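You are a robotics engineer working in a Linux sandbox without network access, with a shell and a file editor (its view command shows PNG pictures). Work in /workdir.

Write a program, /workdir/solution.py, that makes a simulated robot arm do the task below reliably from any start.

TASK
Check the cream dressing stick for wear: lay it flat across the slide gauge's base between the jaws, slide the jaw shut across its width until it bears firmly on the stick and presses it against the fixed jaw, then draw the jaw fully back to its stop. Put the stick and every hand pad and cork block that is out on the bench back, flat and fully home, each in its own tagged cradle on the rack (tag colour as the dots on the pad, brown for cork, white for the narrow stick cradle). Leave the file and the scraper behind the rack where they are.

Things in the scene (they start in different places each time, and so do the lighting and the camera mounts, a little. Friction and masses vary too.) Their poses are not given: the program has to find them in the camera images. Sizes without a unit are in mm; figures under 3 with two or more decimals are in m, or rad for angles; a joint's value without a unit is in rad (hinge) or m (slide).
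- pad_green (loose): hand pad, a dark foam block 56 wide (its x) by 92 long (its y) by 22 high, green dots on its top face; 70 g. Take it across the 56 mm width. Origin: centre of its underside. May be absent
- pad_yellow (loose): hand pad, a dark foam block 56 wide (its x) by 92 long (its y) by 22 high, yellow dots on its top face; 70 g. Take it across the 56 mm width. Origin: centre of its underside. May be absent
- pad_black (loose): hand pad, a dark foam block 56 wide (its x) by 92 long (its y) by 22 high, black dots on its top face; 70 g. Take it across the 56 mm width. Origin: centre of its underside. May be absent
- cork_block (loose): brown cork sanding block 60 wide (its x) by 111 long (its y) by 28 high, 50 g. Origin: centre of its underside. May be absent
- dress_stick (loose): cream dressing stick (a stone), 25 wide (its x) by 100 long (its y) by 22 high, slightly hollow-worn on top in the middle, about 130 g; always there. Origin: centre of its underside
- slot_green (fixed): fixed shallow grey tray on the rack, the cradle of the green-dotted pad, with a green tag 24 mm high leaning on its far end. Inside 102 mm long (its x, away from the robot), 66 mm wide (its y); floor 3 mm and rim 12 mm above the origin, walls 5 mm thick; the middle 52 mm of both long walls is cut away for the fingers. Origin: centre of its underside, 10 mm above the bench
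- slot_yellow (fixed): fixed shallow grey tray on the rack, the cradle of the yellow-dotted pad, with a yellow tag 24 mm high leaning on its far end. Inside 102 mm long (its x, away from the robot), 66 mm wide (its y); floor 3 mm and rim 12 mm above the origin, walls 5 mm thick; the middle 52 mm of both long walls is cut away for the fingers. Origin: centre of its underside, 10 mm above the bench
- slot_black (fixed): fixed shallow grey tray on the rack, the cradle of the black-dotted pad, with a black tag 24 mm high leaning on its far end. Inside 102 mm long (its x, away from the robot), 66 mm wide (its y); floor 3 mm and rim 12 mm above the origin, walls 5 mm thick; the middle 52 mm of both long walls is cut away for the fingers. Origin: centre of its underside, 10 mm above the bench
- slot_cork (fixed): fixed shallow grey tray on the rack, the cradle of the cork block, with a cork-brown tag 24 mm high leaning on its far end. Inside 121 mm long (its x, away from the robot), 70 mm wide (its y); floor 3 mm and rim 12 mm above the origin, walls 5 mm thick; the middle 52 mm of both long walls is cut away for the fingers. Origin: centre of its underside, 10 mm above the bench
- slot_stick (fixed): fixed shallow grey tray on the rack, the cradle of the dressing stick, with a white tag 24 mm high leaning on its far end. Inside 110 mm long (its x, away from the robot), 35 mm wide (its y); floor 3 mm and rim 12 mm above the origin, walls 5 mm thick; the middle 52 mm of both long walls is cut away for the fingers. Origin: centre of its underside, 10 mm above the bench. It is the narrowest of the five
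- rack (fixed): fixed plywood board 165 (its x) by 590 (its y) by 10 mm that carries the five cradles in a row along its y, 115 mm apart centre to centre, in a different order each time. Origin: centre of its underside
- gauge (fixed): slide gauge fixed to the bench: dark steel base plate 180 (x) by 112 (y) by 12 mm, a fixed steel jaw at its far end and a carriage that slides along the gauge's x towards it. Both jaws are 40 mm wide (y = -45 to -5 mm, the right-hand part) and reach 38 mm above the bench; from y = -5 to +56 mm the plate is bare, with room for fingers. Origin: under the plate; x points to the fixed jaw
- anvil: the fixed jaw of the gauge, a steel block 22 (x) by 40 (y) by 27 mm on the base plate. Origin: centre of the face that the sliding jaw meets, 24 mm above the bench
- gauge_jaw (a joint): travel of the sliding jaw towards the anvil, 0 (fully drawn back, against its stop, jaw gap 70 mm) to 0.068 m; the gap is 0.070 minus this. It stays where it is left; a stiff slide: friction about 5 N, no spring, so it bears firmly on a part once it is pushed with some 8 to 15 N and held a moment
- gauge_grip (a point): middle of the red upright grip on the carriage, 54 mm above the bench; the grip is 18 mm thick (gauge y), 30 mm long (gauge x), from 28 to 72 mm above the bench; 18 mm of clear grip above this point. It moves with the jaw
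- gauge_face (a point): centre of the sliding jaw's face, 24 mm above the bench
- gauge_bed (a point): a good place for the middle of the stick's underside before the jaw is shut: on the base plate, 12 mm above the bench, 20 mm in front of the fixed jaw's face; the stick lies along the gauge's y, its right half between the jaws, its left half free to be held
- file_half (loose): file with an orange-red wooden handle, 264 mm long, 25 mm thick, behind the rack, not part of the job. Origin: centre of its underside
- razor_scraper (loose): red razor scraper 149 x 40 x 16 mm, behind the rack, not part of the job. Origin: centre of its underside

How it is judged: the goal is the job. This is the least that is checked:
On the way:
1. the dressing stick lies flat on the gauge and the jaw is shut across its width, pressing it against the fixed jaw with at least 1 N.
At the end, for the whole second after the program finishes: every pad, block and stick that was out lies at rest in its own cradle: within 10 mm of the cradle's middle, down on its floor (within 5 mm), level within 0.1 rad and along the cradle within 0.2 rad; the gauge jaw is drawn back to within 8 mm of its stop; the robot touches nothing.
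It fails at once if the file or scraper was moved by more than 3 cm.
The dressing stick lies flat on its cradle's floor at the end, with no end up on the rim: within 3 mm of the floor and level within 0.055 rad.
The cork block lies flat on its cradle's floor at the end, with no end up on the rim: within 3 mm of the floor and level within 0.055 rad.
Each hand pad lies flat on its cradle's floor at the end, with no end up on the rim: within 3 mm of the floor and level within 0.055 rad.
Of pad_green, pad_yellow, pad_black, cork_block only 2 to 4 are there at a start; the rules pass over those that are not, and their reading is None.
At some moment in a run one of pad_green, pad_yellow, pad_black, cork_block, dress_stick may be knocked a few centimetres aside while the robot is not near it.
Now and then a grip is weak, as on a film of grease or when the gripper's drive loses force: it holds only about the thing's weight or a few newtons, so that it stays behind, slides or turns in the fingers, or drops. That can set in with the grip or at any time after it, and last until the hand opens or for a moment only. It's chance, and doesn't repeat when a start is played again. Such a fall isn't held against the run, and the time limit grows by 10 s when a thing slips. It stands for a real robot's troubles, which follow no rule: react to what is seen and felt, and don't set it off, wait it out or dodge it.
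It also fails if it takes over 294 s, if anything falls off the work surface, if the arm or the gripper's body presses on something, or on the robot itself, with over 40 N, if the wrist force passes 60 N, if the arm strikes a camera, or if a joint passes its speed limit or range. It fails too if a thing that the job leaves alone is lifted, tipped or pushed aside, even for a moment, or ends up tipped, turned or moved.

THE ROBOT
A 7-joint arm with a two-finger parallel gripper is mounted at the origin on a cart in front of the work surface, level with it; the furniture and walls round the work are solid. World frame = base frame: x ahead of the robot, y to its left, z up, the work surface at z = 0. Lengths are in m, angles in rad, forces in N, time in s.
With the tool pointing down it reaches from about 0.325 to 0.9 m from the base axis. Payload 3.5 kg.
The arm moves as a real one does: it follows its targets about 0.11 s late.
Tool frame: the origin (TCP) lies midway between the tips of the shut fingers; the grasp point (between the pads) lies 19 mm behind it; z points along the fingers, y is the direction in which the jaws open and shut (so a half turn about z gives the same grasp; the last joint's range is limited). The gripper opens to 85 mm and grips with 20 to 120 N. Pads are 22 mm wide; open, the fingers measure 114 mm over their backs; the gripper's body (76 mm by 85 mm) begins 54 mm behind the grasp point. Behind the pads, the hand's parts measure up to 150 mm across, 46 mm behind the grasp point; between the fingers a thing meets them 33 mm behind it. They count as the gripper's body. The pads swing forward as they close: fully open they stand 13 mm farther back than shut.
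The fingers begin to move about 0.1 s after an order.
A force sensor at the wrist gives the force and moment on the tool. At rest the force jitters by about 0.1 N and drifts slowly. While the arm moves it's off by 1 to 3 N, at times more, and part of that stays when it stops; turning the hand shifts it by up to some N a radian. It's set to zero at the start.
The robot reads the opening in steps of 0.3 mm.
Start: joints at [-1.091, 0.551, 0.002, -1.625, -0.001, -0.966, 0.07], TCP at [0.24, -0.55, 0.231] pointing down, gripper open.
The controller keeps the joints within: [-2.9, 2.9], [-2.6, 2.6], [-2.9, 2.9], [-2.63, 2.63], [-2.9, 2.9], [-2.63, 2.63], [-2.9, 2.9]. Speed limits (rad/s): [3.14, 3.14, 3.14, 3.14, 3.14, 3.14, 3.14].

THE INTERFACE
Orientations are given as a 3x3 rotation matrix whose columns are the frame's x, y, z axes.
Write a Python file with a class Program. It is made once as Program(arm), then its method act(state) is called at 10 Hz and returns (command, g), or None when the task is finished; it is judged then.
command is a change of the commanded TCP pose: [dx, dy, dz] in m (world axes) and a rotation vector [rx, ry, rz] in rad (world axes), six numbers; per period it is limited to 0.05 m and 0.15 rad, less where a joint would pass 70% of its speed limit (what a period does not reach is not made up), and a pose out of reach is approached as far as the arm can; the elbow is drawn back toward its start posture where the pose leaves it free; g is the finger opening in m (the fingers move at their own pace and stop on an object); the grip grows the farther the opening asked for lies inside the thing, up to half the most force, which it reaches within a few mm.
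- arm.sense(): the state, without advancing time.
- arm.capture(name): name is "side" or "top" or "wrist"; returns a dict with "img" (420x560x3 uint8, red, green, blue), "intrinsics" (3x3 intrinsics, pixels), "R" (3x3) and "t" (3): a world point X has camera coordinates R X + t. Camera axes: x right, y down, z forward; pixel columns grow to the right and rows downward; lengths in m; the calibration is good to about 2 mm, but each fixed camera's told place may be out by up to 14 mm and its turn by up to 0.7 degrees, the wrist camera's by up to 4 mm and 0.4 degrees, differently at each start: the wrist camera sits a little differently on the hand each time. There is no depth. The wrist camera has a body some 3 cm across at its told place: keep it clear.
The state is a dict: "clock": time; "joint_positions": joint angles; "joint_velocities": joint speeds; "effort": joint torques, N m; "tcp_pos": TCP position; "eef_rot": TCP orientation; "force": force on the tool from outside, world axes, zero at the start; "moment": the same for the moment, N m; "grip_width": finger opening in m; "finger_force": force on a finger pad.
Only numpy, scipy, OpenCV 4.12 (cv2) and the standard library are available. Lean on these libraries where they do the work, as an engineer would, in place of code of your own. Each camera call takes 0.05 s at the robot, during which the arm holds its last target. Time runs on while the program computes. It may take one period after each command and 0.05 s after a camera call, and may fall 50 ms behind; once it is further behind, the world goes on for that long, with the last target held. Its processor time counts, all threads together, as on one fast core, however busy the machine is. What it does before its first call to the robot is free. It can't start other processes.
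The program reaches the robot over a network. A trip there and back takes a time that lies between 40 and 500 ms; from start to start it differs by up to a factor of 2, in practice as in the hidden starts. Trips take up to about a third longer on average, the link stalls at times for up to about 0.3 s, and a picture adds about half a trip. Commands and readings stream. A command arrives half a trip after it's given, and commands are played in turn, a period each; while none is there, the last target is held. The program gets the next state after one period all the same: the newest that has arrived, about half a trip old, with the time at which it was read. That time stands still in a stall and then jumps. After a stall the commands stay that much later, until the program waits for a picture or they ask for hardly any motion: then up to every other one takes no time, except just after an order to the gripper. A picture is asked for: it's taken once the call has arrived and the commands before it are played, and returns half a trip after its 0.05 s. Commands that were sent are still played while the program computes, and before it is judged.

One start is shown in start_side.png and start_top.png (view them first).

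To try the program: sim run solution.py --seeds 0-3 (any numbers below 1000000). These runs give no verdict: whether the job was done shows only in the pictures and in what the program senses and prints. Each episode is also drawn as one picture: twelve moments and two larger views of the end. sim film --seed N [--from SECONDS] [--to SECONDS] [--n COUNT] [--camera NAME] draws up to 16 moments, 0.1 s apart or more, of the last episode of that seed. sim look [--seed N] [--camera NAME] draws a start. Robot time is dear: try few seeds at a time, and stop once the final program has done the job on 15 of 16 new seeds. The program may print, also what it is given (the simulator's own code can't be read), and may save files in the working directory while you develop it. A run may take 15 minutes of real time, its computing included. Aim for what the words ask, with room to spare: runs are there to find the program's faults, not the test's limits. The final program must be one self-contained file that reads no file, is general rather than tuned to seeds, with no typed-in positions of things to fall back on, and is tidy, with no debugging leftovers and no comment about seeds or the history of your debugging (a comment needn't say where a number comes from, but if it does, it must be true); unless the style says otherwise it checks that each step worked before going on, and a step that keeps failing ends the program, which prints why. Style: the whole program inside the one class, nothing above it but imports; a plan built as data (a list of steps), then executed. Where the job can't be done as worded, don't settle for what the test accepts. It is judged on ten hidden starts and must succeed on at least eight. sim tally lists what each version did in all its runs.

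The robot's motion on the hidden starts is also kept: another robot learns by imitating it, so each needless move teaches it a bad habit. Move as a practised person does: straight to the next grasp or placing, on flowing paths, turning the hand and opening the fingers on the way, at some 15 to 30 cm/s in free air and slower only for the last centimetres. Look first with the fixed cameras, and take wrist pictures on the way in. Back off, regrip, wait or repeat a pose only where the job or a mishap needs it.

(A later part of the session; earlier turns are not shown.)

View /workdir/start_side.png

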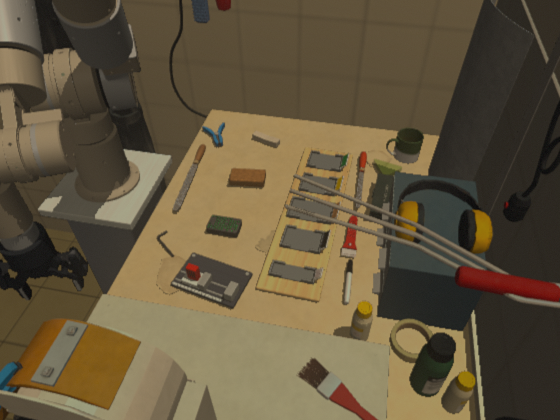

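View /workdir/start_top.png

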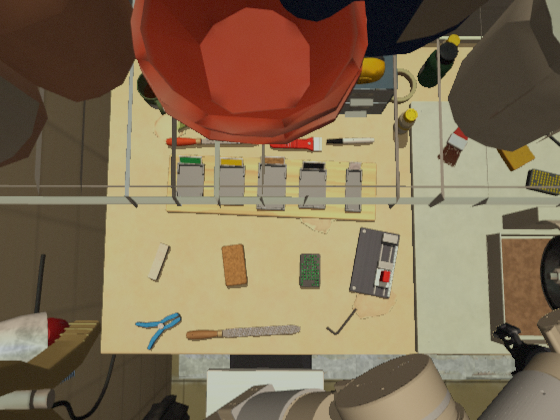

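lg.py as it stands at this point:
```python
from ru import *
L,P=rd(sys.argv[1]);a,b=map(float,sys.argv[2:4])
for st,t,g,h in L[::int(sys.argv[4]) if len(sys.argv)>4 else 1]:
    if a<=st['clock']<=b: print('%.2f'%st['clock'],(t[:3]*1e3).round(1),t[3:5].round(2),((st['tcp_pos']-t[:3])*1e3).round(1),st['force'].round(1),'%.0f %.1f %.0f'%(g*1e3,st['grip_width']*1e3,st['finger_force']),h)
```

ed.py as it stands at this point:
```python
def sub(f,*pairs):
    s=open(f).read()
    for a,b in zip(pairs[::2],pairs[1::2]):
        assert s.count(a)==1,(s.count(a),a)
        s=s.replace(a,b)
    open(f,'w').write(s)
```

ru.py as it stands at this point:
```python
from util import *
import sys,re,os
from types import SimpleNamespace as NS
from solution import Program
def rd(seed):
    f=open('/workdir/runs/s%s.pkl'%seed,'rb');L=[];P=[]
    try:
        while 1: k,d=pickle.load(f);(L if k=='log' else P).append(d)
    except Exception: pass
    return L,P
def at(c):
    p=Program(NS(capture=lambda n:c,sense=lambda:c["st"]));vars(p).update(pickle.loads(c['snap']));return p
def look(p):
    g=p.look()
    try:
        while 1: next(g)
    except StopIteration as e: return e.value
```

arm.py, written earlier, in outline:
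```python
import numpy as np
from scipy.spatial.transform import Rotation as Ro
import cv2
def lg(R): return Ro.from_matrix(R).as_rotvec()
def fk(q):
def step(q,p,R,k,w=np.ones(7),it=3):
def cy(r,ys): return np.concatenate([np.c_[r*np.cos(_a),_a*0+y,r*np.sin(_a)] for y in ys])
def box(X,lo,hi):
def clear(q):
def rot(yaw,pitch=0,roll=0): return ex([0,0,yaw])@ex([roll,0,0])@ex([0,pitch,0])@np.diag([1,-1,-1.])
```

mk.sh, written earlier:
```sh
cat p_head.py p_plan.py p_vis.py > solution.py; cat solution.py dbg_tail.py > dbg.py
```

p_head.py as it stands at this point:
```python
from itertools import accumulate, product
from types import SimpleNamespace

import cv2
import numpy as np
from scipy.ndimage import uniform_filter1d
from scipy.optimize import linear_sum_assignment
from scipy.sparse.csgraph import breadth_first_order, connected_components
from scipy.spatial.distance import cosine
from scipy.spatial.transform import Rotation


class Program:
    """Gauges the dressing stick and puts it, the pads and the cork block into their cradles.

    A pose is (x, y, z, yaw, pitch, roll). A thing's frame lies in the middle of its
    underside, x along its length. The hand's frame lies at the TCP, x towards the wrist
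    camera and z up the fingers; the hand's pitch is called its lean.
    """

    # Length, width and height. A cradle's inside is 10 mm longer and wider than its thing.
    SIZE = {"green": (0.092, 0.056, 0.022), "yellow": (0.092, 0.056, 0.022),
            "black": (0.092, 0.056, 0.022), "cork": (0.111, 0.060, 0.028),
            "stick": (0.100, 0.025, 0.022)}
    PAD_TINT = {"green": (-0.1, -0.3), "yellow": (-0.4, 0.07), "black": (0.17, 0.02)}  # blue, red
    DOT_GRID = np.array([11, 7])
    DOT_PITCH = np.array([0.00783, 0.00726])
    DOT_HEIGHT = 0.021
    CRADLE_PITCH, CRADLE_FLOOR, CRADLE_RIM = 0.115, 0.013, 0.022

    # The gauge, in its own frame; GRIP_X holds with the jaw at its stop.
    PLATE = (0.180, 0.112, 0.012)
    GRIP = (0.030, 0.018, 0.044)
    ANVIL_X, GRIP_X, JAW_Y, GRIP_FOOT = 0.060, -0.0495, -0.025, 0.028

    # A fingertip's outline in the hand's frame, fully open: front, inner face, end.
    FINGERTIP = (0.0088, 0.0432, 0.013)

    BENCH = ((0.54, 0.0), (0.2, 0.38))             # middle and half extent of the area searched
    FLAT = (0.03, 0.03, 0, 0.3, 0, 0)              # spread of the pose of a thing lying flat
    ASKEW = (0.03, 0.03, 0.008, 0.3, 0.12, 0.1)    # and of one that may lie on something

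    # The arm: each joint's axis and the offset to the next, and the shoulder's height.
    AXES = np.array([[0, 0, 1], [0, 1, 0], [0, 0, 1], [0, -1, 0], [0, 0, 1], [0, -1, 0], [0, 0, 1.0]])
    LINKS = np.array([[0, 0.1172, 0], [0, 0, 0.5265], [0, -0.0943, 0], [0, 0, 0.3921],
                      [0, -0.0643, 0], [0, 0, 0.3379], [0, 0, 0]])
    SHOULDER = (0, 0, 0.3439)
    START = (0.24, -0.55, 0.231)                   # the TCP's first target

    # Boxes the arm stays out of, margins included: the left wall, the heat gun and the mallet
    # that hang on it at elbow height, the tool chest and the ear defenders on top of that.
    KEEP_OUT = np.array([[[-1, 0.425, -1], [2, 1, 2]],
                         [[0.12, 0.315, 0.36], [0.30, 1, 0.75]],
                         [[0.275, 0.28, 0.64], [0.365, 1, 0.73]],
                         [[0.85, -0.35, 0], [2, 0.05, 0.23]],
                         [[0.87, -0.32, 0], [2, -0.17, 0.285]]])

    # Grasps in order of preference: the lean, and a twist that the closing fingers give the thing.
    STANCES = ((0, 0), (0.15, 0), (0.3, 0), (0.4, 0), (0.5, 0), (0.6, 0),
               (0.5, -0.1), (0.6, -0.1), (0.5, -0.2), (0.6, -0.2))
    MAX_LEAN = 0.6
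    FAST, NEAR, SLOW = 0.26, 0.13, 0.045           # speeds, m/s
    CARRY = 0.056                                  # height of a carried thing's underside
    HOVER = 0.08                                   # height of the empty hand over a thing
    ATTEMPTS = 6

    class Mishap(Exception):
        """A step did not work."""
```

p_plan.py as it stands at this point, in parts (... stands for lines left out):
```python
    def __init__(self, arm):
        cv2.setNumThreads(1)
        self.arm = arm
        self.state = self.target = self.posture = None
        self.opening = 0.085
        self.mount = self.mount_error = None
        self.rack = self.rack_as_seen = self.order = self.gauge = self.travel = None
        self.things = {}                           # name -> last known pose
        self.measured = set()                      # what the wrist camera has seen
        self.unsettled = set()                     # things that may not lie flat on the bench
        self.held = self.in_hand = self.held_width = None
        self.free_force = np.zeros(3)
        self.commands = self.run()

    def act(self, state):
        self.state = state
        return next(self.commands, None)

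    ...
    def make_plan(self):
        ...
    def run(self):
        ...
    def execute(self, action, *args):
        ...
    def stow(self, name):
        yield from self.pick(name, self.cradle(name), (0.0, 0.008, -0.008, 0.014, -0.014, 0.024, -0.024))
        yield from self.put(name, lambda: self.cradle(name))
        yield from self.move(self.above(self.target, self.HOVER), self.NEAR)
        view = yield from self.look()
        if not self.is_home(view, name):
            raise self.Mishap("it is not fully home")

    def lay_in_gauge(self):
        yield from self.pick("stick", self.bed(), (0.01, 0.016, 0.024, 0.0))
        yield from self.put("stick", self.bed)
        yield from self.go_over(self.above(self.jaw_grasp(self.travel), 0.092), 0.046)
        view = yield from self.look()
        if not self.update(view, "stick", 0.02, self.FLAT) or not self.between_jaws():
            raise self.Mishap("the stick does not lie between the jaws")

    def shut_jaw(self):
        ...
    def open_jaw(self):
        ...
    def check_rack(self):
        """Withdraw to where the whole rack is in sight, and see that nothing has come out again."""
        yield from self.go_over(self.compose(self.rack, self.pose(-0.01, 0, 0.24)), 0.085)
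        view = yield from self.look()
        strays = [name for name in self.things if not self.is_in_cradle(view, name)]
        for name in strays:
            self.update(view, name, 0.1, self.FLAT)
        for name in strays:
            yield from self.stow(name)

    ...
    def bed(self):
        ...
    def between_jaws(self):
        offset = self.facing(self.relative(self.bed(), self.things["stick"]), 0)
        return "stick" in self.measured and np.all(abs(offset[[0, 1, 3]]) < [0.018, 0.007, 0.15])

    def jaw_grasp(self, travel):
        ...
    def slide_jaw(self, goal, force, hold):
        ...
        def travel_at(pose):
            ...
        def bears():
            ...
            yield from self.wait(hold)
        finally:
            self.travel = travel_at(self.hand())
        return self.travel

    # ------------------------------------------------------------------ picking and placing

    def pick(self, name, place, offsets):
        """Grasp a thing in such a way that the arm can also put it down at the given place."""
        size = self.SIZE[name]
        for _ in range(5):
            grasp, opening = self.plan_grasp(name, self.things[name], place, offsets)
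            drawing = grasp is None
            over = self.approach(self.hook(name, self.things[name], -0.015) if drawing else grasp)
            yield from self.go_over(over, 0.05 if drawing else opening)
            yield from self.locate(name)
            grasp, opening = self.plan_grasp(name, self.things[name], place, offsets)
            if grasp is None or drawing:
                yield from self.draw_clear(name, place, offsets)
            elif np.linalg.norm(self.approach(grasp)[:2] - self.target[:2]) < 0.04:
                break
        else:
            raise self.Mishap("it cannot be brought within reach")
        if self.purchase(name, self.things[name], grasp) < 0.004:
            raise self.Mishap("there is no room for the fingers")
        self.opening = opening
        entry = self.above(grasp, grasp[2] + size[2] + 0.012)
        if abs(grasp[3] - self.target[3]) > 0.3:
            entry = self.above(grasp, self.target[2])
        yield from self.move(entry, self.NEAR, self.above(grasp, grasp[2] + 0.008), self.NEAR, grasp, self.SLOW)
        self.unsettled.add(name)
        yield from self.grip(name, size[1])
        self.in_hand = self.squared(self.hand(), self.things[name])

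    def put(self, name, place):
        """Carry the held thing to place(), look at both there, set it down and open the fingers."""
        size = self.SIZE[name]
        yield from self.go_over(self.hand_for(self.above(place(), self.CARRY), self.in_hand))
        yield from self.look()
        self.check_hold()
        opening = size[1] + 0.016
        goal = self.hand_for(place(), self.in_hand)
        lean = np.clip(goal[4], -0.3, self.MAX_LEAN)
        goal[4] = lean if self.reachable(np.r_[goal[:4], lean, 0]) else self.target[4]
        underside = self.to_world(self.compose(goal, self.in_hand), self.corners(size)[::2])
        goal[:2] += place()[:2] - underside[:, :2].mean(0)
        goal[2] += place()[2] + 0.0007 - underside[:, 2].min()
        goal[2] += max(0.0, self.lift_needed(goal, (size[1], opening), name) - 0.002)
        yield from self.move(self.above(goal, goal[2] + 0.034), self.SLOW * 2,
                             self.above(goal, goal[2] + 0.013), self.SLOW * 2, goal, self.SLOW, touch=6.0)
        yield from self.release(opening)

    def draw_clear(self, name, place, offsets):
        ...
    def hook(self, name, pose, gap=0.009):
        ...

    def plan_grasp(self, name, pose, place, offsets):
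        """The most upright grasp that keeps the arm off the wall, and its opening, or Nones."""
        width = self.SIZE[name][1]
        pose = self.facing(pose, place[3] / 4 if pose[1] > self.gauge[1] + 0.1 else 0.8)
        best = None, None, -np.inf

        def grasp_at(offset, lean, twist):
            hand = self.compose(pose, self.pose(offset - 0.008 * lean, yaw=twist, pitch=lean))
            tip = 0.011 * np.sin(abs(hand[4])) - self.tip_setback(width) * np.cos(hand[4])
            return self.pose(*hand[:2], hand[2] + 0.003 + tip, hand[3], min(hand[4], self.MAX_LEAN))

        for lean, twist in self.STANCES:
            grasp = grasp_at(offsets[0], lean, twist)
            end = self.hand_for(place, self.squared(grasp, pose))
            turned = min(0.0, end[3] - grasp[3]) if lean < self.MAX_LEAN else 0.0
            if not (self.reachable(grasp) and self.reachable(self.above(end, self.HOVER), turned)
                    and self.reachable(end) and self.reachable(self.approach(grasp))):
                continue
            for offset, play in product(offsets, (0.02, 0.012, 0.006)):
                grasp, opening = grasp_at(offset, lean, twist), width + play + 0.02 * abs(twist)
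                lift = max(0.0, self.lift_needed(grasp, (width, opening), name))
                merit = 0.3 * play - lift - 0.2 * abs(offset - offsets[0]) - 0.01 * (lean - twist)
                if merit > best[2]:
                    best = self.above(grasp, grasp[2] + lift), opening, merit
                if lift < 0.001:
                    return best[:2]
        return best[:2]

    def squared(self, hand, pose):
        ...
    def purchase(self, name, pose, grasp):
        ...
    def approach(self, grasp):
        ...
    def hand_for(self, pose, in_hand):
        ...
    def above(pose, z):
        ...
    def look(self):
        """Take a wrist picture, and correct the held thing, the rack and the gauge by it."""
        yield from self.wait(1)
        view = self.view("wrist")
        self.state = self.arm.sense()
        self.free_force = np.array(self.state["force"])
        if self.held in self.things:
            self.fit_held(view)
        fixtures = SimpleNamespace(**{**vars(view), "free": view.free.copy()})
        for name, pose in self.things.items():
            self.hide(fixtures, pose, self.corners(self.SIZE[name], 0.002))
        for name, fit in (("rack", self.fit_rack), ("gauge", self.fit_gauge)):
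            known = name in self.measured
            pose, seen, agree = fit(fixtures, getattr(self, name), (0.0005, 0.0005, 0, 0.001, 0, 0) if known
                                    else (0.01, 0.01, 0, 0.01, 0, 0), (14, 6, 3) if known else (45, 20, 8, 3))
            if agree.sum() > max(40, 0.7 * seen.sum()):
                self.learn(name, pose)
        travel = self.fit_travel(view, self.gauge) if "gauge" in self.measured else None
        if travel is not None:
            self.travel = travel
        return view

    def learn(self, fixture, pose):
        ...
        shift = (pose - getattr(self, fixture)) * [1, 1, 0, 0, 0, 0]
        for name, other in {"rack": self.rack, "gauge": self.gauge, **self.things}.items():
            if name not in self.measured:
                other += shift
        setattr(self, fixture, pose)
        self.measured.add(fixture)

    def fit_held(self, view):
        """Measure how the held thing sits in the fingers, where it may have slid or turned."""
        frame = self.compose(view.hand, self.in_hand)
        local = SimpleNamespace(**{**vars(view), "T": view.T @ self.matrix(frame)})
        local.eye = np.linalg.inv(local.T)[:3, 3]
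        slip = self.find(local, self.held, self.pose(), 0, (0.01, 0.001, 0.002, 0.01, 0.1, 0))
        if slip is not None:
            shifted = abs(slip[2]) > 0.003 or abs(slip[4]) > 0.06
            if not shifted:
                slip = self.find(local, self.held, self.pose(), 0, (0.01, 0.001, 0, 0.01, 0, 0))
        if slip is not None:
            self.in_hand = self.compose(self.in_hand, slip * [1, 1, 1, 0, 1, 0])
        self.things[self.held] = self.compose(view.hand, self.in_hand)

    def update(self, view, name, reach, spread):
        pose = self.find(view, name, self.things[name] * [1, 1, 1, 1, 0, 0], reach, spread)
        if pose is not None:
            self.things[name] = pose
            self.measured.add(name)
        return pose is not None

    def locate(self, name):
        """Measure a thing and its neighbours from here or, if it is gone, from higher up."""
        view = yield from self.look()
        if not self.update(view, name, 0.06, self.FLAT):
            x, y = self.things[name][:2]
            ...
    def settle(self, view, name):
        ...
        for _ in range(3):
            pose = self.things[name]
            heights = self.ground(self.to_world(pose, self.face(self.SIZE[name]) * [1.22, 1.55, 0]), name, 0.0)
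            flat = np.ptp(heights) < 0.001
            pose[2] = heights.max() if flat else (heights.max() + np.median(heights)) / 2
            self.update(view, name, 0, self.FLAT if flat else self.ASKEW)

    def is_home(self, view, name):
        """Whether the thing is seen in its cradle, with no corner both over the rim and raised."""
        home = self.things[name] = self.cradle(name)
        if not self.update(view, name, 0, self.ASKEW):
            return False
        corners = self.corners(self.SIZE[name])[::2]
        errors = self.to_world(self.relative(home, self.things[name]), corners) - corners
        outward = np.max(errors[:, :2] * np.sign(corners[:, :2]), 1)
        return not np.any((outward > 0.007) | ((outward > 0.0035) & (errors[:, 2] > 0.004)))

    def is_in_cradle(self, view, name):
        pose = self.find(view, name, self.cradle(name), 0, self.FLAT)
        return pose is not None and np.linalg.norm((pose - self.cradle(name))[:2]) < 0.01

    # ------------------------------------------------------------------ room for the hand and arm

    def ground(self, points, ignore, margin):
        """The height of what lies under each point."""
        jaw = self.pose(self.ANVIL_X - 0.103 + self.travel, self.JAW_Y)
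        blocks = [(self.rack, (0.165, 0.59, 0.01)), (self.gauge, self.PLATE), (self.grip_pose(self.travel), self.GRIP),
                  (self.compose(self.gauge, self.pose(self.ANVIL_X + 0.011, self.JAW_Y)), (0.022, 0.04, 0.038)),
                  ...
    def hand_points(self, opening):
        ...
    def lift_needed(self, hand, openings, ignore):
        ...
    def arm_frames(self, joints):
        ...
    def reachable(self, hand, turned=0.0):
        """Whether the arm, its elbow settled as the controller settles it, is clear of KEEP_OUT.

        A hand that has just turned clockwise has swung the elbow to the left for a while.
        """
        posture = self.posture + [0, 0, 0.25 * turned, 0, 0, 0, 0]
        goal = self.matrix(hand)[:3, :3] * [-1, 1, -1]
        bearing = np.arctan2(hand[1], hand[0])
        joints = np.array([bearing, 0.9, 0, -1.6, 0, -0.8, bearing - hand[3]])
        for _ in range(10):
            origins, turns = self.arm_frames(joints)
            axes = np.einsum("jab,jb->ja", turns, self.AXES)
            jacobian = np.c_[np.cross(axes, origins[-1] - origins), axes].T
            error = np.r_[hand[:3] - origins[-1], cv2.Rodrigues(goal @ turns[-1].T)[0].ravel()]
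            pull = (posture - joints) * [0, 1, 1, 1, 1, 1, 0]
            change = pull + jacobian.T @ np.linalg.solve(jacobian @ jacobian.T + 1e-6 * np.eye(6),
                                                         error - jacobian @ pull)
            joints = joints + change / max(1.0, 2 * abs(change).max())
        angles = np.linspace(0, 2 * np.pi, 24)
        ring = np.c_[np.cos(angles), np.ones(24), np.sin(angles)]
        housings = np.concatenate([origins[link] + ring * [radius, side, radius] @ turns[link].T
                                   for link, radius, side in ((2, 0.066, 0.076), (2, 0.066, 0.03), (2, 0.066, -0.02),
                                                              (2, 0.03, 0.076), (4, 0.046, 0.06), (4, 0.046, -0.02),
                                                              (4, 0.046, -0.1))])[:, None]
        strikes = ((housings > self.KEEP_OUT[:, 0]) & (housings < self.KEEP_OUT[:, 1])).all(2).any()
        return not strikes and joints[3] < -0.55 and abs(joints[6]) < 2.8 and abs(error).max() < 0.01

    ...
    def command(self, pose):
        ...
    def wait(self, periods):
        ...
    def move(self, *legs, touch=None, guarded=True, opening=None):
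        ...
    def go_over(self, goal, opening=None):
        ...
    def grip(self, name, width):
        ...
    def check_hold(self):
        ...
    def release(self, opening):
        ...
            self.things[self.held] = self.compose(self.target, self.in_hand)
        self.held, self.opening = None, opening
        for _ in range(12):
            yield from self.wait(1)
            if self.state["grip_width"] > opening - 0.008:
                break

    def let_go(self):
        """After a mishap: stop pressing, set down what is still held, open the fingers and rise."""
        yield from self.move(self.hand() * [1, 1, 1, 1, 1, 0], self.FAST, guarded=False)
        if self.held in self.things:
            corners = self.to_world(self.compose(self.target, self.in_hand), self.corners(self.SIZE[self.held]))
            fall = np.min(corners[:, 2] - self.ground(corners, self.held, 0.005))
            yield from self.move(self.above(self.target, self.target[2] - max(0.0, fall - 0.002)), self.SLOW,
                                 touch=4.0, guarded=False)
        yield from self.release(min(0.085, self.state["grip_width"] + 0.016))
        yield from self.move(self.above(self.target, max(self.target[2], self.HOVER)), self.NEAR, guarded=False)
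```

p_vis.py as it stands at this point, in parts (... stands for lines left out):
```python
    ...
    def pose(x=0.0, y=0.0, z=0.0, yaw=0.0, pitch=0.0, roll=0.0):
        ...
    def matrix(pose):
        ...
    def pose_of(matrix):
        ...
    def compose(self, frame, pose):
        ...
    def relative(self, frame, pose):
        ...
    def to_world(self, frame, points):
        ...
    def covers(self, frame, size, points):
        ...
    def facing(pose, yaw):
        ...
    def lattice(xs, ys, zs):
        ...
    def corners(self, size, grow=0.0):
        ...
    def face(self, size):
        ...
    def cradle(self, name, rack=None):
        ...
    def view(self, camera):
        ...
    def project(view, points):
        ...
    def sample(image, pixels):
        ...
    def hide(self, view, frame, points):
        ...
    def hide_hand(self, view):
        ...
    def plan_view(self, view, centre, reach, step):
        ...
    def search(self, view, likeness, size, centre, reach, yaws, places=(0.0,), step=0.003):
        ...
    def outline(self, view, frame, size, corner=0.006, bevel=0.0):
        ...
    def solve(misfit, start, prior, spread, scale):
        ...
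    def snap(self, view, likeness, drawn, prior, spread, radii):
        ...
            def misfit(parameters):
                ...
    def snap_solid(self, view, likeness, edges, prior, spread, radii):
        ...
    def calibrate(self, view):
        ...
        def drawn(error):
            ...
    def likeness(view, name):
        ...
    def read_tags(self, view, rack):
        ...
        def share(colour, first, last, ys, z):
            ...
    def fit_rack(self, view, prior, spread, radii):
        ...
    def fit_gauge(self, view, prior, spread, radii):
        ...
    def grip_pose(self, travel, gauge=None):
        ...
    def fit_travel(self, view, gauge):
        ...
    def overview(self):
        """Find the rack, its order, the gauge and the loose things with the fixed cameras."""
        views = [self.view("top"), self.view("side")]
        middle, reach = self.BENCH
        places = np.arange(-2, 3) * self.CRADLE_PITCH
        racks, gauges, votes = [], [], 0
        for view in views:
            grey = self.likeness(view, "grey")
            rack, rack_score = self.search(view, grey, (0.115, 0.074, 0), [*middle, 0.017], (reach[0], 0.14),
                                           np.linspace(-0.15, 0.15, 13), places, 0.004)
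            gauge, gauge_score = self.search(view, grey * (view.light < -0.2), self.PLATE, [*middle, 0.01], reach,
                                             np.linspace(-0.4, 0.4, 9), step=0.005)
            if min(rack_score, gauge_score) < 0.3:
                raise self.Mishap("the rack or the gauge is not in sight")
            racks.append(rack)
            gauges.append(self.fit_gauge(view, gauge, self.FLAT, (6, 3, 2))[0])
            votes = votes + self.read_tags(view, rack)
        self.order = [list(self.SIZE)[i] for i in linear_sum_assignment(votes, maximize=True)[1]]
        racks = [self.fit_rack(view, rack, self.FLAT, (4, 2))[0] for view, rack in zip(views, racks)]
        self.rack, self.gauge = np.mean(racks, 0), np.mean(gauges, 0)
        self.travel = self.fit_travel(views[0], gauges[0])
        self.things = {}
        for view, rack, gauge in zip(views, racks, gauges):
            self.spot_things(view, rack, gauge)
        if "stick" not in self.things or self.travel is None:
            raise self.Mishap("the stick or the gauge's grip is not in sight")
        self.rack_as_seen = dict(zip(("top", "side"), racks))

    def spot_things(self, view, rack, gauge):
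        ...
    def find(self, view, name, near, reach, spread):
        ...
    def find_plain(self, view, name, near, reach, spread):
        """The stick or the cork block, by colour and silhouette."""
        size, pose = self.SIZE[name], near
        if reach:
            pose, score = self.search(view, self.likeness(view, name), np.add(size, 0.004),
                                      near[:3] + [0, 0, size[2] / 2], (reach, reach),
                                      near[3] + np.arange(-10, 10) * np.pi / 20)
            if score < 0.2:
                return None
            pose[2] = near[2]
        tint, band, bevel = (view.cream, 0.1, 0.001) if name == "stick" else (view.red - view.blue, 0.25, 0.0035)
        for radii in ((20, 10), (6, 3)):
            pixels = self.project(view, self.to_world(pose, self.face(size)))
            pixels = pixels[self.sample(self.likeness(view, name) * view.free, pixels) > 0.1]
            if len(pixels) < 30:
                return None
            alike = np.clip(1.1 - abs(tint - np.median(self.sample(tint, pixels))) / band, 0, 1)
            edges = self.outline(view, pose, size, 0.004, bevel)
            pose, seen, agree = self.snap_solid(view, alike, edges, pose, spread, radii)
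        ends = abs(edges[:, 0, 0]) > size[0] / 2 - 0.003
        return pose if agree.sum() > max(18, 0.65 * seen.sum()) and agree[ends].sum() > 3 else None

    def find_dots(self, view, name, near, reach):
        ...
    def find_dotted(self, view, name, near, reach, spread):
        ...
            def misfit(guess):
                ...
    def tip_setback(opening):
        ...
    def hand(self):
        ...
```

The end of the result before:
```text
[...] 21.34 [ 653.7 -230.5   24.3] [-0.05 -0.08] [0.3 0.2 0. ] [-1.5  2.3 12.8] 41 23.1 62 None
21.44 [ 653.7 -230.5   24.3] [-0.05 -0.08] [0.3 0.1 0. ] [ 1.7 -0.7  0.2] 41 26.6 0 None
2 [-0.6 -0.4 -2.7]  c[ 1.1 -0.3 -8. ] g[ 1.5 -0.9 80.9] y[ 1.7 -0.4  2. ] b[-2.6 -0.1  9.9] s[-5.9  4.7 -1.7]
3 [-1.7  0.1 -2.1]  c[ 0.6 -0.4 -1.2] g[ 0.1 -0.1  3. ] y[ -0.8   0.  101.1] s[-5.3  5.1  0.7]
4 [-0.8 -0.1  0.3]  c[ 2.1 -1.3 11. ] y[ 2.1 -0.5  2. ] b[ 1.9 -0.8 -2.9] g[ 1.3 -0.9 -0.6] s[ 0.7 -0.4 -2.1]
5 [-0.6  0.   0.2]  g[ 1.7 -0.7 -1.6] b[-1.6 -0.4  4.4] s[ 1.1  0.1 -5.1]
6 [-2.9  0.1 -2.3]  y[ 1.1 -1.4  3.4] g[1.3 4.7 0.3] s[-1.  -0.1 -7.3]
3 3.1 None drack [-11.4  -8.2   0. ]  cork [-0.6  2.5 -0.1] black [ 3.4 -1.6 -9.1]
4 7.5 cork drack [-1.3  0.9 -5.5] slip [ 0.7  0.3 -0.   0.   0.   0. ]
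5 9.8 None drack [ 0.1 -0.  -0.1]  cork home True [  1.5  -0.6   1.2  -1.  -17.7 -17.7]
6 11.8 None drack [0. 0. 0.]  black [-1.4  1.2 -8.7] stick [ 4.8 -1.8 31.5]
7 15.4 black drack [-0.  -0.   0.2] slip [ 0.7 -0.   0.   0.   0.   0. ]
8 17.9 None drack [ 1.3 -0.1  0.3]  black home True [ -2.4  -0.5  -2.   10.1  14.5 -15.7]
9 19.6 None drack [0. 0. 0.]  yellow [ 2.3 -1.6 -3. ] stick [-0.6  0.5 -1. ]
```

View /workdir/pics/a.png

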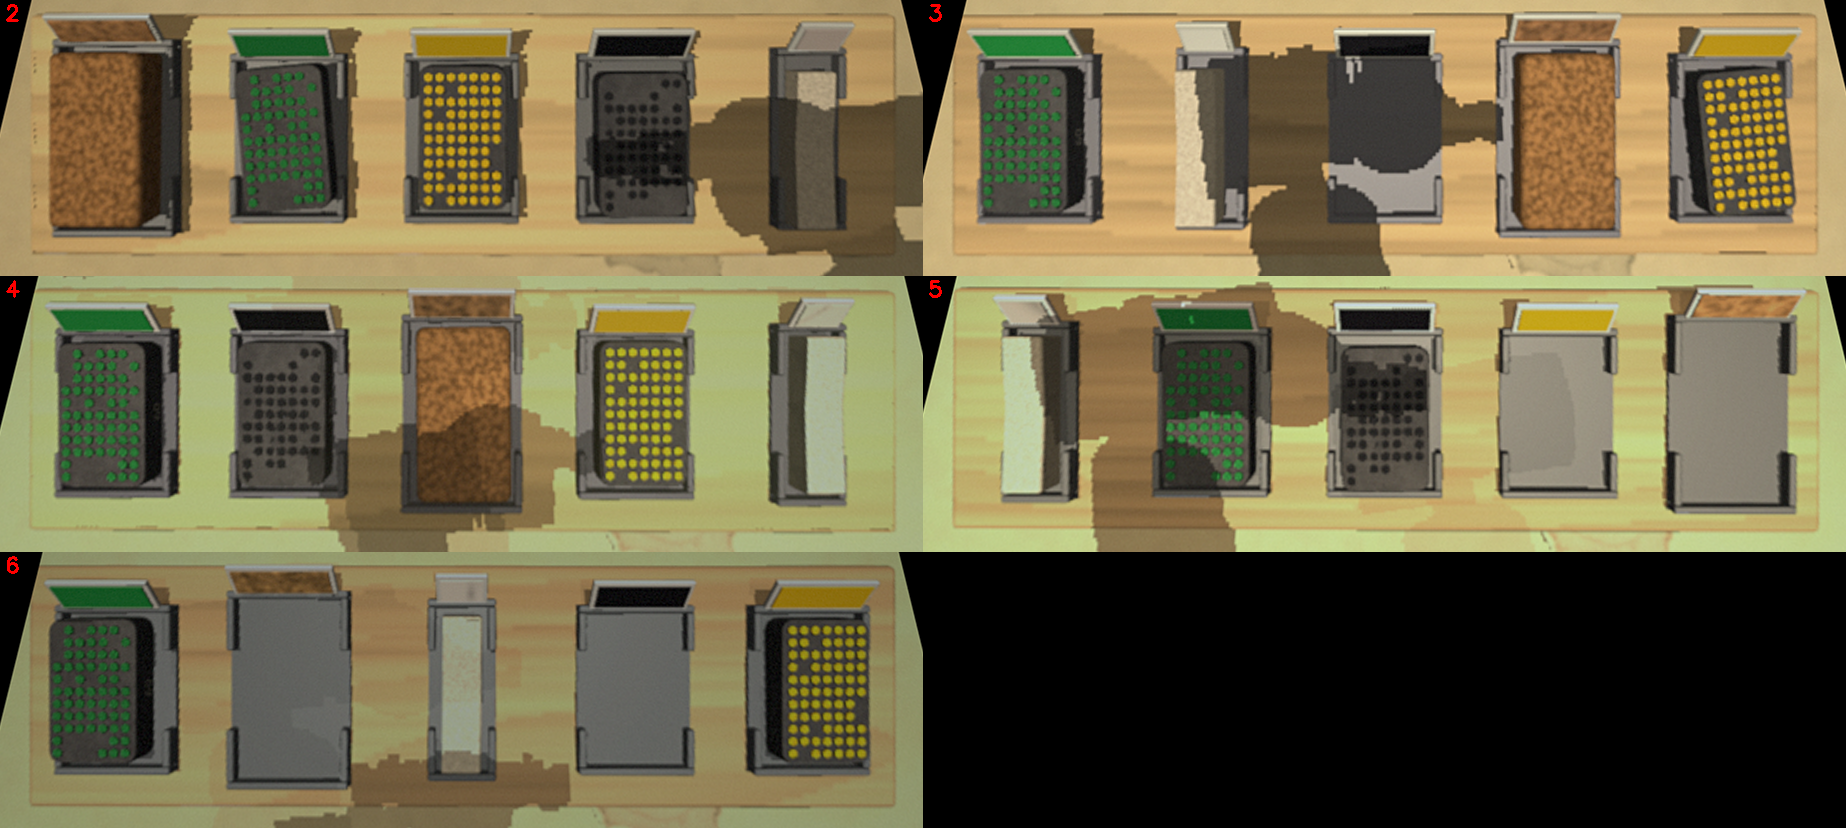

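```bash
cd /workdir; export OMP_NUM_THREADS=1; python3 lg.py 2 16.2 17.1; python3 - <<'E'
from ed import sub
sub('p_head.py','''    # Grasps in order of preference: the lean, and a twist that the closing fingers give the thing.
    STANCES = ((0, 0), (0.15, 0), (0.3, 0), (0.4, 0), (0.5, 0), (0.6, 0),
               (0.5, -0.1), (0.6, -0.1), (0.5, -0.2), (0.6, -0.2))
    MAX_LEAN = 0.6
''','''    LEANS = (0.0, 0.15, 0.3, 0.4, 0.5, 0.56, 0.62)  # leaning the hand takes the elbow off the wall
''')
s=open('p_plan.py').read().replace('self.MAX_LEAN','self.LEANS[-1]').replace(', lean, twist)',', lean)')
a=s.index("    def fit_held");b=s.index("    def update")
s=s[:a]+'''    def fit_held(self, view):
        """Measure how the held thing sits in the fingers, where it may have slid or turned."""
        def fit(guess, spread):
            local = SimpleNamespace(**{**vars(view), "T": view.T @ self.matrix(view.hand) @ self.matrix(guess)})
            local.eye = np.linalg.inv(local.T)[:3, 3]
            slip = self.find(local, self.held, self.pose(), 0, spread)
            return None if slip is None else self.compose(guess, slip * [1, 1, 1, 0, 1, 0])

        seen = fit(self.in_hand, (0.01, 0.001, 0, 0.02, 0, 0))
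        if seen is None or np.linalg.norm((seen - self.in_hand)[:3]) > 0.003:
            pivot = self.pose(z=0.012)
            for angle in (0, -0.35, 0.35, -0.7, 0.7):
                guess = self.compose(pivot + self.pose(pitch=angle), self.in_hand - pivot)
                seen = fit(guess, (0.005, 0.001, 0.002, 0.02, 0.1, 0))
                if seen is not None:
                    break
        if seen is not None:
            self.in_hand = seen
        self.things[self.held] = self.compose(view.hand, self.in_hand)

'''+s[b:]
a=s.index("    def is_home");b=s.index("    # ------------------------------------------------------------------ room")
s=s[:a]+'''    def is_home(self, name):
        """Whether the thing lies in its cradle, with no corner both over the rim and raised."""
        corners = self.corners(self.SIZE[name])[::2]
        offset = self.facing(self.relative(self.cradle(name), self.things[name]), 0)
        errors = self.to_world(offset, corners) - corners
        outward = np.max(errors[:, :2] * np.sign(corners[:, :2]), 1)
        return not np.any((outward > 0.0075) | ((outward > 0.0035) & (errors[:, 2] > 0.004)))

'''+s[b:]
a=s.index("    def let_go")
s=s[:a]+'''    def let_go(self):
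        """After a mishap: stop pressing, set down what is still held and open the fingers."""
        if np.linalg.norm(self.state["force"] - self.free_force) > 5:
            yield from self.move(self.hand() * [1, 1, 1, 1, 1, 0], self.FAST, guarded=False)
        if self.held in self.things:
            corners = self.to_world(self.compose(self.target, self.in_hand), self.corners(self.SIZE[self.held]))
            fall = np.min(corners[:, 2] - self.ground(corners, self.held, 0.005))
            yield from self.move(self.above(self.target, self.target[2] - max(0.0, fall - 0.002)), self.SLOW,
                                 touch=4.0, guarded=False)
        if self.held or self.state["finger_force"] > 2:
            yield from self.release(min(0.085, self.state["grip_width"] + 0.016))

'''
open('p_plan.py','w').write(s)
sub('p_plan.py','yaw=twist, ','','for lean, twist in self.STANCES','for lean in self.LEANS',' + 0.02 * abs(twist)','','(lean - twist)','lean',
'joints[3] < -0.55 and abs(joints[6]) < 2.8 and abs(error).max() < 0.01','agile and abs(error).max() < 0.01',
'        return not strikes','        agile = joints[3] < -0.55 and abs(joints[6]) < 2.8 and joints[2] > -0.45\n        return not strikes',
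'''        yield from self.pick(name, self.cradle(name), (0.0, 0.008, -0.008, 0.014, -0.014, 0.024, -0.024))
''','''        offsets = (0.0, 0.008, -0.008, 0.014, -0.014, 0.024, -0.024)
        if not (yield from self.pick(name, self.cradle(name), offsets, lambda: self.is_home(name))):
            return
''','if not self.is_home(view, name):','if not self.update(view, name, 0, self.ASKEW) or not self.is_home(name):',
'''        yield from self.pick("stick", self.bed(), (0.01, 0.016, 0.024, 0.0))
        yield from self.put''','''        if (yield from self.pick("stick", self.bed(), (0.01, 0.016, 0.024, 0.0), self.between_jaws)):
            yield from self.put''',
'''np.all(abs(offset[[0, 1, 3]]) < [0.018, 0.007, 0.15])''','''np.all(abs(offset[:4]) < [0.018, 0.01, 0.005, 0.15])''',
'''if not self.is_in_cradle(view, name)]''','''if not (self.update(view, name, 0, self.FLAT) and self.is_home(name))]''',
'''        view = yield from self.look()
        strays''','''        self.things = {name: self.cradle(name) for name in self.things}
        view = yield from self.look()
        strays''',
'''    def pick(self, name, place, offsets):
        """Grasp a thing in such a way that the arm can also put it down at the given place."""
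''','''    def pick(self, name, place, offsets, is_there):
        """Grasp a thing so that the arm can also put it down at a place; False if it lies there."""
''','''            yield from self.locate(name)
''','''            yield from self.locate(name)
            if is_there():
                return False
''','''self.squared(self.hand(), self.things[name])
''','''self.squared(self.hand(), self.things[name])
        return True
''','''        self.state = self.arm.sense()
''','''        self.state = self.arm.sense()
        if self.hurried or np.linalg.norm((view.hand - self.target)[:3]) > 0.008:
            yield from self.wait(4)
            self.target, self.hurried = self.hand(), False
''','''        self.state = state
''','''        self.state = state
        self.hurried |= bool(np.abs(state["joint_velocities"]).max() > 1.95)
''','''        self.opening = 0.085
''','''        self.opening = 0.085
        self.hurried = False                       # the speed limit may have cut a command short
''')
sub('p_vis.py','max(18, 0.65','max(14, 0.65','        self.rack_as_seen = dict(zip(("top", "side"), racks))\n','')
sub('p_plan.py',' = self.rack_as_seen','')
E
sh mk.sh; cat > sweep.py <<'E'
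from ru import *
import arm as A, io, contextlib
from multiprocessing import Pool
class F(Program):
    def view(s,n): pass
    def overview(s): pass
    def look(s):
        yield from s.wait(1)
    def update(s,v,n,*a): s.measured.add(n);return True
    def settle(s,*a): pass
    def draw_clear(s,*a):
        s.draws+=1;yield from super().draw_clear(*a)
    def execute(s,*a):
        s.step=a;yield from super().execute(*a)
def f(i):
    r=np.random.default_rng(i);U=r.uniform;p=F(None);N=list(p.SIZE);p.draws=0
    p.rack=p.pose(U(.645,.67),U(-.02,.02),0,U(-.06,.06));p.gauge=p.pose(U(.43,.455),U(-.325,-.295),0,U(-.2,.2));p.travel=U(.015,.035);p.order=list(r.permutation(N))
    pres=list(r.permutation(N[:4]))[:r.integers(2,5)]+['stick']
    for n,k in zip(pres,r.permutation(5)): p.things[str(n)]=p.pose(U(.39,.46),-.12+.105*k+U(-.008,.008),0,U(-1,1)*(.3 if n=='stick' else .18))
    if i%2: a=U(0,6.3);n=max(p.things,key=lambda n:p.things[n][1]);p.things[n]+=p.pose(.035*np.cos(a),.035*abs(np.sin(a)),0,U(-.3,.3))
    q=A.Q0;x,R=np.array(p.START),A.fk(q)[1];R=A.rot(np.arctan2(R[1,0],R[0,0]));g=.085;C=[];V=[];S=[];t=0;out=io.StringIO();ys={n[0]:v[[0,1,3]].round(2) for n,v in p.things.items() if v[1]>.15}
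    with contextlib.redirect_stdout(out):
      while 1:
        w=g+.0066 if any(abs(g+.008-k)<1e-6 for k in (.025,.03,.056,.06)) else g;Fo=np.zeros(3)
        if p.held=='grip':
            tr=p.relative(p.grip_pose(0),p.target)[0];Fo=-p.matrix(p.gauge)[:3,0]*4000*(tr-np.clip(tr,0,.045))
        c=p.act(dict(clock=t,joint_positions=q,joint_velocities=0*q,tcp_pos=x,eef_rot=R,force=Fo,grip_width=w,finger_force=0));t+=.1
        if c is None: break
        x=x+c[0][:3];R=A.ex(c[0][3:])@R;g=c[1];q1=A.step(q,x,R,A.K,it=2);V.append(abs(q1-q).max()*10);q=q1;C.append(A.clear(q));S.append((p.step,p.held,p.target[:5].round(2)))
        assert np.linalg.norm(c[0][3:])<.15
    C=np.array(C);return i,t,p.draws,max(V),S[np.argmax(V)],C.min(0),S[C[:,1].argmin()],[l for l in out.getvalue().split('\n') if ' s,' in l][:1],ys
if __name__=='__main__':
  R=Pool(4).map(f,range(int(sys.argv[1])))
  print('time',np.mean([r[1] for r in R]),'draws',np.mean([r[2] for r in R[::2]]),'clear',np.min([r[5] for r in R],0),'mallet<0',np.mean([r[5][1]<0 for r in R]))
  for r in sorted(R,key=lambda r:-r[3])[:6]:print('speed',r[0],r[3].round(2),r[4])
  for r in sorted(R,key=lambda r:r[5][1])[:12]:print('clear',r[0],r[5],r[6])
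  for r in R:
    if r[7]:print(r[0],r[7],r[8])
E
time python3 sweep.py 120
```

```text
16.20 [ 646.4 -123.    16.8] [-0.05 -0.  ] [-0.3  0.3 13.3] [ 0.   0.6 -1. ] 48 55.2 64 black
16.30 [ 646.4 -123.    14.3] [-0.05 -0.  ] [-0.3  0.2  9.2] [ 0.3  1.2 -0.5] 48 55.2 64 black
16.40 [ 646.4 -123.    13.3] [-0.05 -0.  ] [-0.1  0.2  5.6] [ 0.3  0.8 -0.9] 48 55.2 64 black
16.50 [ 646.4 -123.    13.3] [-0.05 -0.  ] [0.  0.2 2.6] [ 0.3  0.8 -0.7] 48 55.2 64 black
16.60 [ 646.4 -123.    13.3] [-0.05 -0.  ] [0.1 0.1 1. ] [-0.2  0.9 -0.6] 72 55.2 64 None
16.70 [ 646.4 -123.    13.3] [-0.05 -0.  ] [0.2 0.1 0.5] [-0.1  1.  -0.6] 72 55.2 64 None
16.80 [ 646.4 -123.    13.3] [-0.05 -0.  ] [0.3 0.1 0.5] [-0.1  0.8  0.2] 72 59.7 0 None
16.90 [ 646.4 -123.    15.6] [-0.05 -0.  ] [ 0.3  0.1 -2. ] [-0.1  0.8  0.4] 72 71.8 0 None
17.00 [ 646.4 -123.    22.1] [-0.05 -0.  ] [ 0.1  0.1 -8.7] [ 0.1  0.7 -0.1] 72 72.0 0 None
17.10 [ 646.4 -123.    32.8] [-0.05 -0.  ] [  0.1   0.2 -18.8] [ 0.2  1.3 -0.5] 72 72.0 0 None
time 45.325833333333705 draws 2.35 clear [-0.0215 -0.0426 -0.0112  0.0489] mallet<0 0.49166666666666664
speed 103 4.44 (('stow', 'black'), None, array([ 0.45,  0.31,  0.08, -1.88,  0.67]))
speed 77 3.73 (('stow', 'cork'), None, array([ 0.41,  0.29,  0.08, -1.85,  0.68]))
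speed 97 3.61 (('lay_in_gauge',), None, array([ 0.44,  0.27,  0.08, -1.88,  0.62]))
speed 61 3.24 (('lay_in_gauge',), None, array([ 0.4 ,  0.3 ,  0.08, -1.76,  0.67]))
speed 51 2.77 (('stow', 'green'), None, array([ 0.39,  0.27,  0.08, -1.7 ,  0.67]))
speed 55 2.61 (('lay_in_gauge',), None, array([ 0.37,  0.3 ,  0.08, -1.67,  0.68]))
clear 77 [-0.0215 -0.0426 -0.0077  0.0537] (('stow', 'cork'), None, array([ 0.39,  0.32,  0.08, -2.01,  0.68]))
clear 61 [ 0.012  -0.0417  0.0056  0.0729] (('lay_in_gauge',), None, array([ 0.4 ,  0.36,  0.01, -1.85,  0.68]))
clear 97 [ 0.0047 -0.035   0.0187  0.0875] (('lay_in_gauge',), None, array([ 0.42,  0.3 ,  0.08, -2.05,  0.68]))
clear 51 [ 0.0498 -0.0296  0.0414  0.0934] (('stow', 'green'), None, array([ 0.38,  0.34,  0.01, -1.8 ,  0.68]))
clear 103 [ 0.0072 -0.0281  0.0222  0.0916] (('stow', 'black'), None, array([ 0.43,  0.31,  0.08, -2.02,  0.68]))
clear 32 [ 0.0518 -0.0158  0.0597  0.1328] (('stow', 'black'), None, array([ 0.41,  0.08,  0.08, -0.1 ,  0.3 ]))
clear 88 [ 0.0855 -0.0154  0.0459  0.0719] (('stow', 'stick'), 'stick', array([0.66, 0.01, 0.06, 0.02, 0.  ]))
clear 116 [ 0.0531 -0.0154  0.0357  0.0591] (('stow', 'stick'), 'stick', array([0.66, 0.02, 0.05, 0.05, 0.  ]))
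clear 45 [ 0.0596 -0.0132  0.0449  0.0776] (('stow', 'green'), None, array([ 0.56,  0.14,  0.08, -0.57,  0.28]))
clear 94 [ 0.0599 -0.0131  0.0396  0.0671] (('stow', 'stick'), 'stick', array([0.66, 0.01, 0.05, 0.03, 0.  ]))
clear 55 [ 0.0684 -0.0121  0.0609  0.0747] (('lay_in_gauge',), None, array([ 0.37,  0.34,  0.01, -1.71,  0.68]))
clear 49 [ 0.0898 -0.0117  0.052   0.1283] (('stow', 'stick'), 'stick', array([ 0.66,  0.  ,  0.06, -0.01,  0.  ]))
0 ['24.0 s, stow stick: there is no room to draw it away from the wall'] {'c': array([ 0.41,  0.3 , -0.17]), 'y': array([0.43, 0.19, 0.18])}
7 ['38.1 s, stow stick: there is no room to draw it away from the wall'] {'g': array([ 0.43,  0.2 , -0.1 ]), 's': array([ 0.44,  0.31, -0.26])}
11 ['17.4 s, stow stick: there is no room to draw it away from the wall'] {'y': array([ 0.41,  0.32, -0.04])}
13 ['17.3 s, stow stick: there is no room to draw it away from the wall'] {'g': array([ 0.42,  0.2 , -0.14]), 'y': array([0.42, 0.33, 0.29])}
16 ['18.4 s, stow stick: there is no room for the fingers'] {'g': array([ 0.4 ,  0.19, -0.08])}
19 ['36.2 s, stow stick: there is no room to draw it away from the wall'] {'g': array([0.4 , 0.33, 0.18]), 'c': array([0.42, 0.2 , 0.01])}
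21 ['43.9 s, stow stick: there is no room to draw it away from the wall'] {'g': array([0.43, 0.33, 0.19]), 's': array([0.42, 0.19, 0.17])}
22 ['16.9 s, stow stick: there is no room to draw it away from the wall'] {'c': array([ 0.45,  0.19, -0.14]), 'y': array([0.4 , 0.29, 0.  ])}
23 ['28.8 s, stow stick: there is no room to draw it away from the wall'] {'b': array([0.43, 0.2 , 0.04]), 'g': array([0.4 , 0.33, 0.32])}
24 ['35.3 s, stow stick: there is no room to draw it away from the wall'] {'c': array([0.42, 0.19, 0.05])}
25 ['18.0 s, stow stick: there is no room for the fingers'] {'y': array([0.42, 0.33, 0.09]), 'c': array([0.43, 0.2 , 0.04])}
48 ['28.8 s, stow black: there is no room to draw it away from the wall'] {'b': array([0.44, 0.2 , 0.09]), 'c': array([0.41, 0.29, 0.09])}
61 ['49.1 s, stow stick: there is no room to draw it away from the wall'] {'b': array([0.46, 0.2 , 0.07]), 's': array([ 0.39,  0.34, -0.28])}
66 ['44.1 s, stow stick: there is no room to draw it away from the wall'] {'g': array([ 0.41,  0.3 , -0.13]), 's': array([ 0.44,  0.2 , -0.16])}
77 ['36.7 s, stow cork: it lies too near the wall'] {'y': array([ 0.45,  0.19, -0.06]), 'c': array([ 0.39,  0.32, -0.44])}
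82 ['36.6 s, stow stick: there is no room to draw it away from the wall'] {'b': array([ 0.4 ,  0.29, -0.  ]), 's': array([0.41, 0.2 , 0.18])}
85 ['17.6 s, stow stick: there is no room to draw it away from the wall'] {'y': array([ 0.46,  0.19, -0.07]), 'g': array([0.37, 0.32, 0.15])}
89 ['31.8 s, stow stick: there is no room to draw it away from the wall'] {'y': array([ 0.44,  0.32, -0.05])}
91 ['36.7 s, stow stick: there is no room to draw it away from the wall'] {'b': array([0.44, 0.33, 0.22]), 's': array([ 0.43,  0.19, -0.07])}
96 ['24.3 s, stow stick: there is no room to draw it away from the wall'] {'c': array([ 0.46,  0.2 , -0.03]), 'y': array([0.4 , 0.3 , 0.06])}
97 ['17.4 s, lay_in_gauge: it lies too near the wall'] {'s': array([ 0.43,  0.31, -0.48])}
99 ['17.0 s, stow stick: there is no room to draw it away from the wall'] {'c': array([0.44, 0.32, 0.12])}
102 ['27.3 s, stow green: there is no room to draw it away from the wall'] {'g': array([0.4 , 0.2 , 0.08]), 'c': array([0.45, 0.29, 0.04])}
103 ['36.3 s, stow black: it lies too near the wall'] {'b': array([ 0.43,  0.31, -0.45]), 'y': array([ 0.45,  0.2 , -0.11])}
104 ['43.1 s, stow stick: there is no room to draw it away from the wall'] {'s': array([0.39, 0.2 , 0.  ])}
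111 ['18.1 s, stow stick: there is no room for the fingers'] {'b': array([0.46, 0.19, 0.04]), 'g': array([ 0.48,  0.33, -0.28])}

real	1m29.764s
user	5m44.546s
sys	0m0.266s
```

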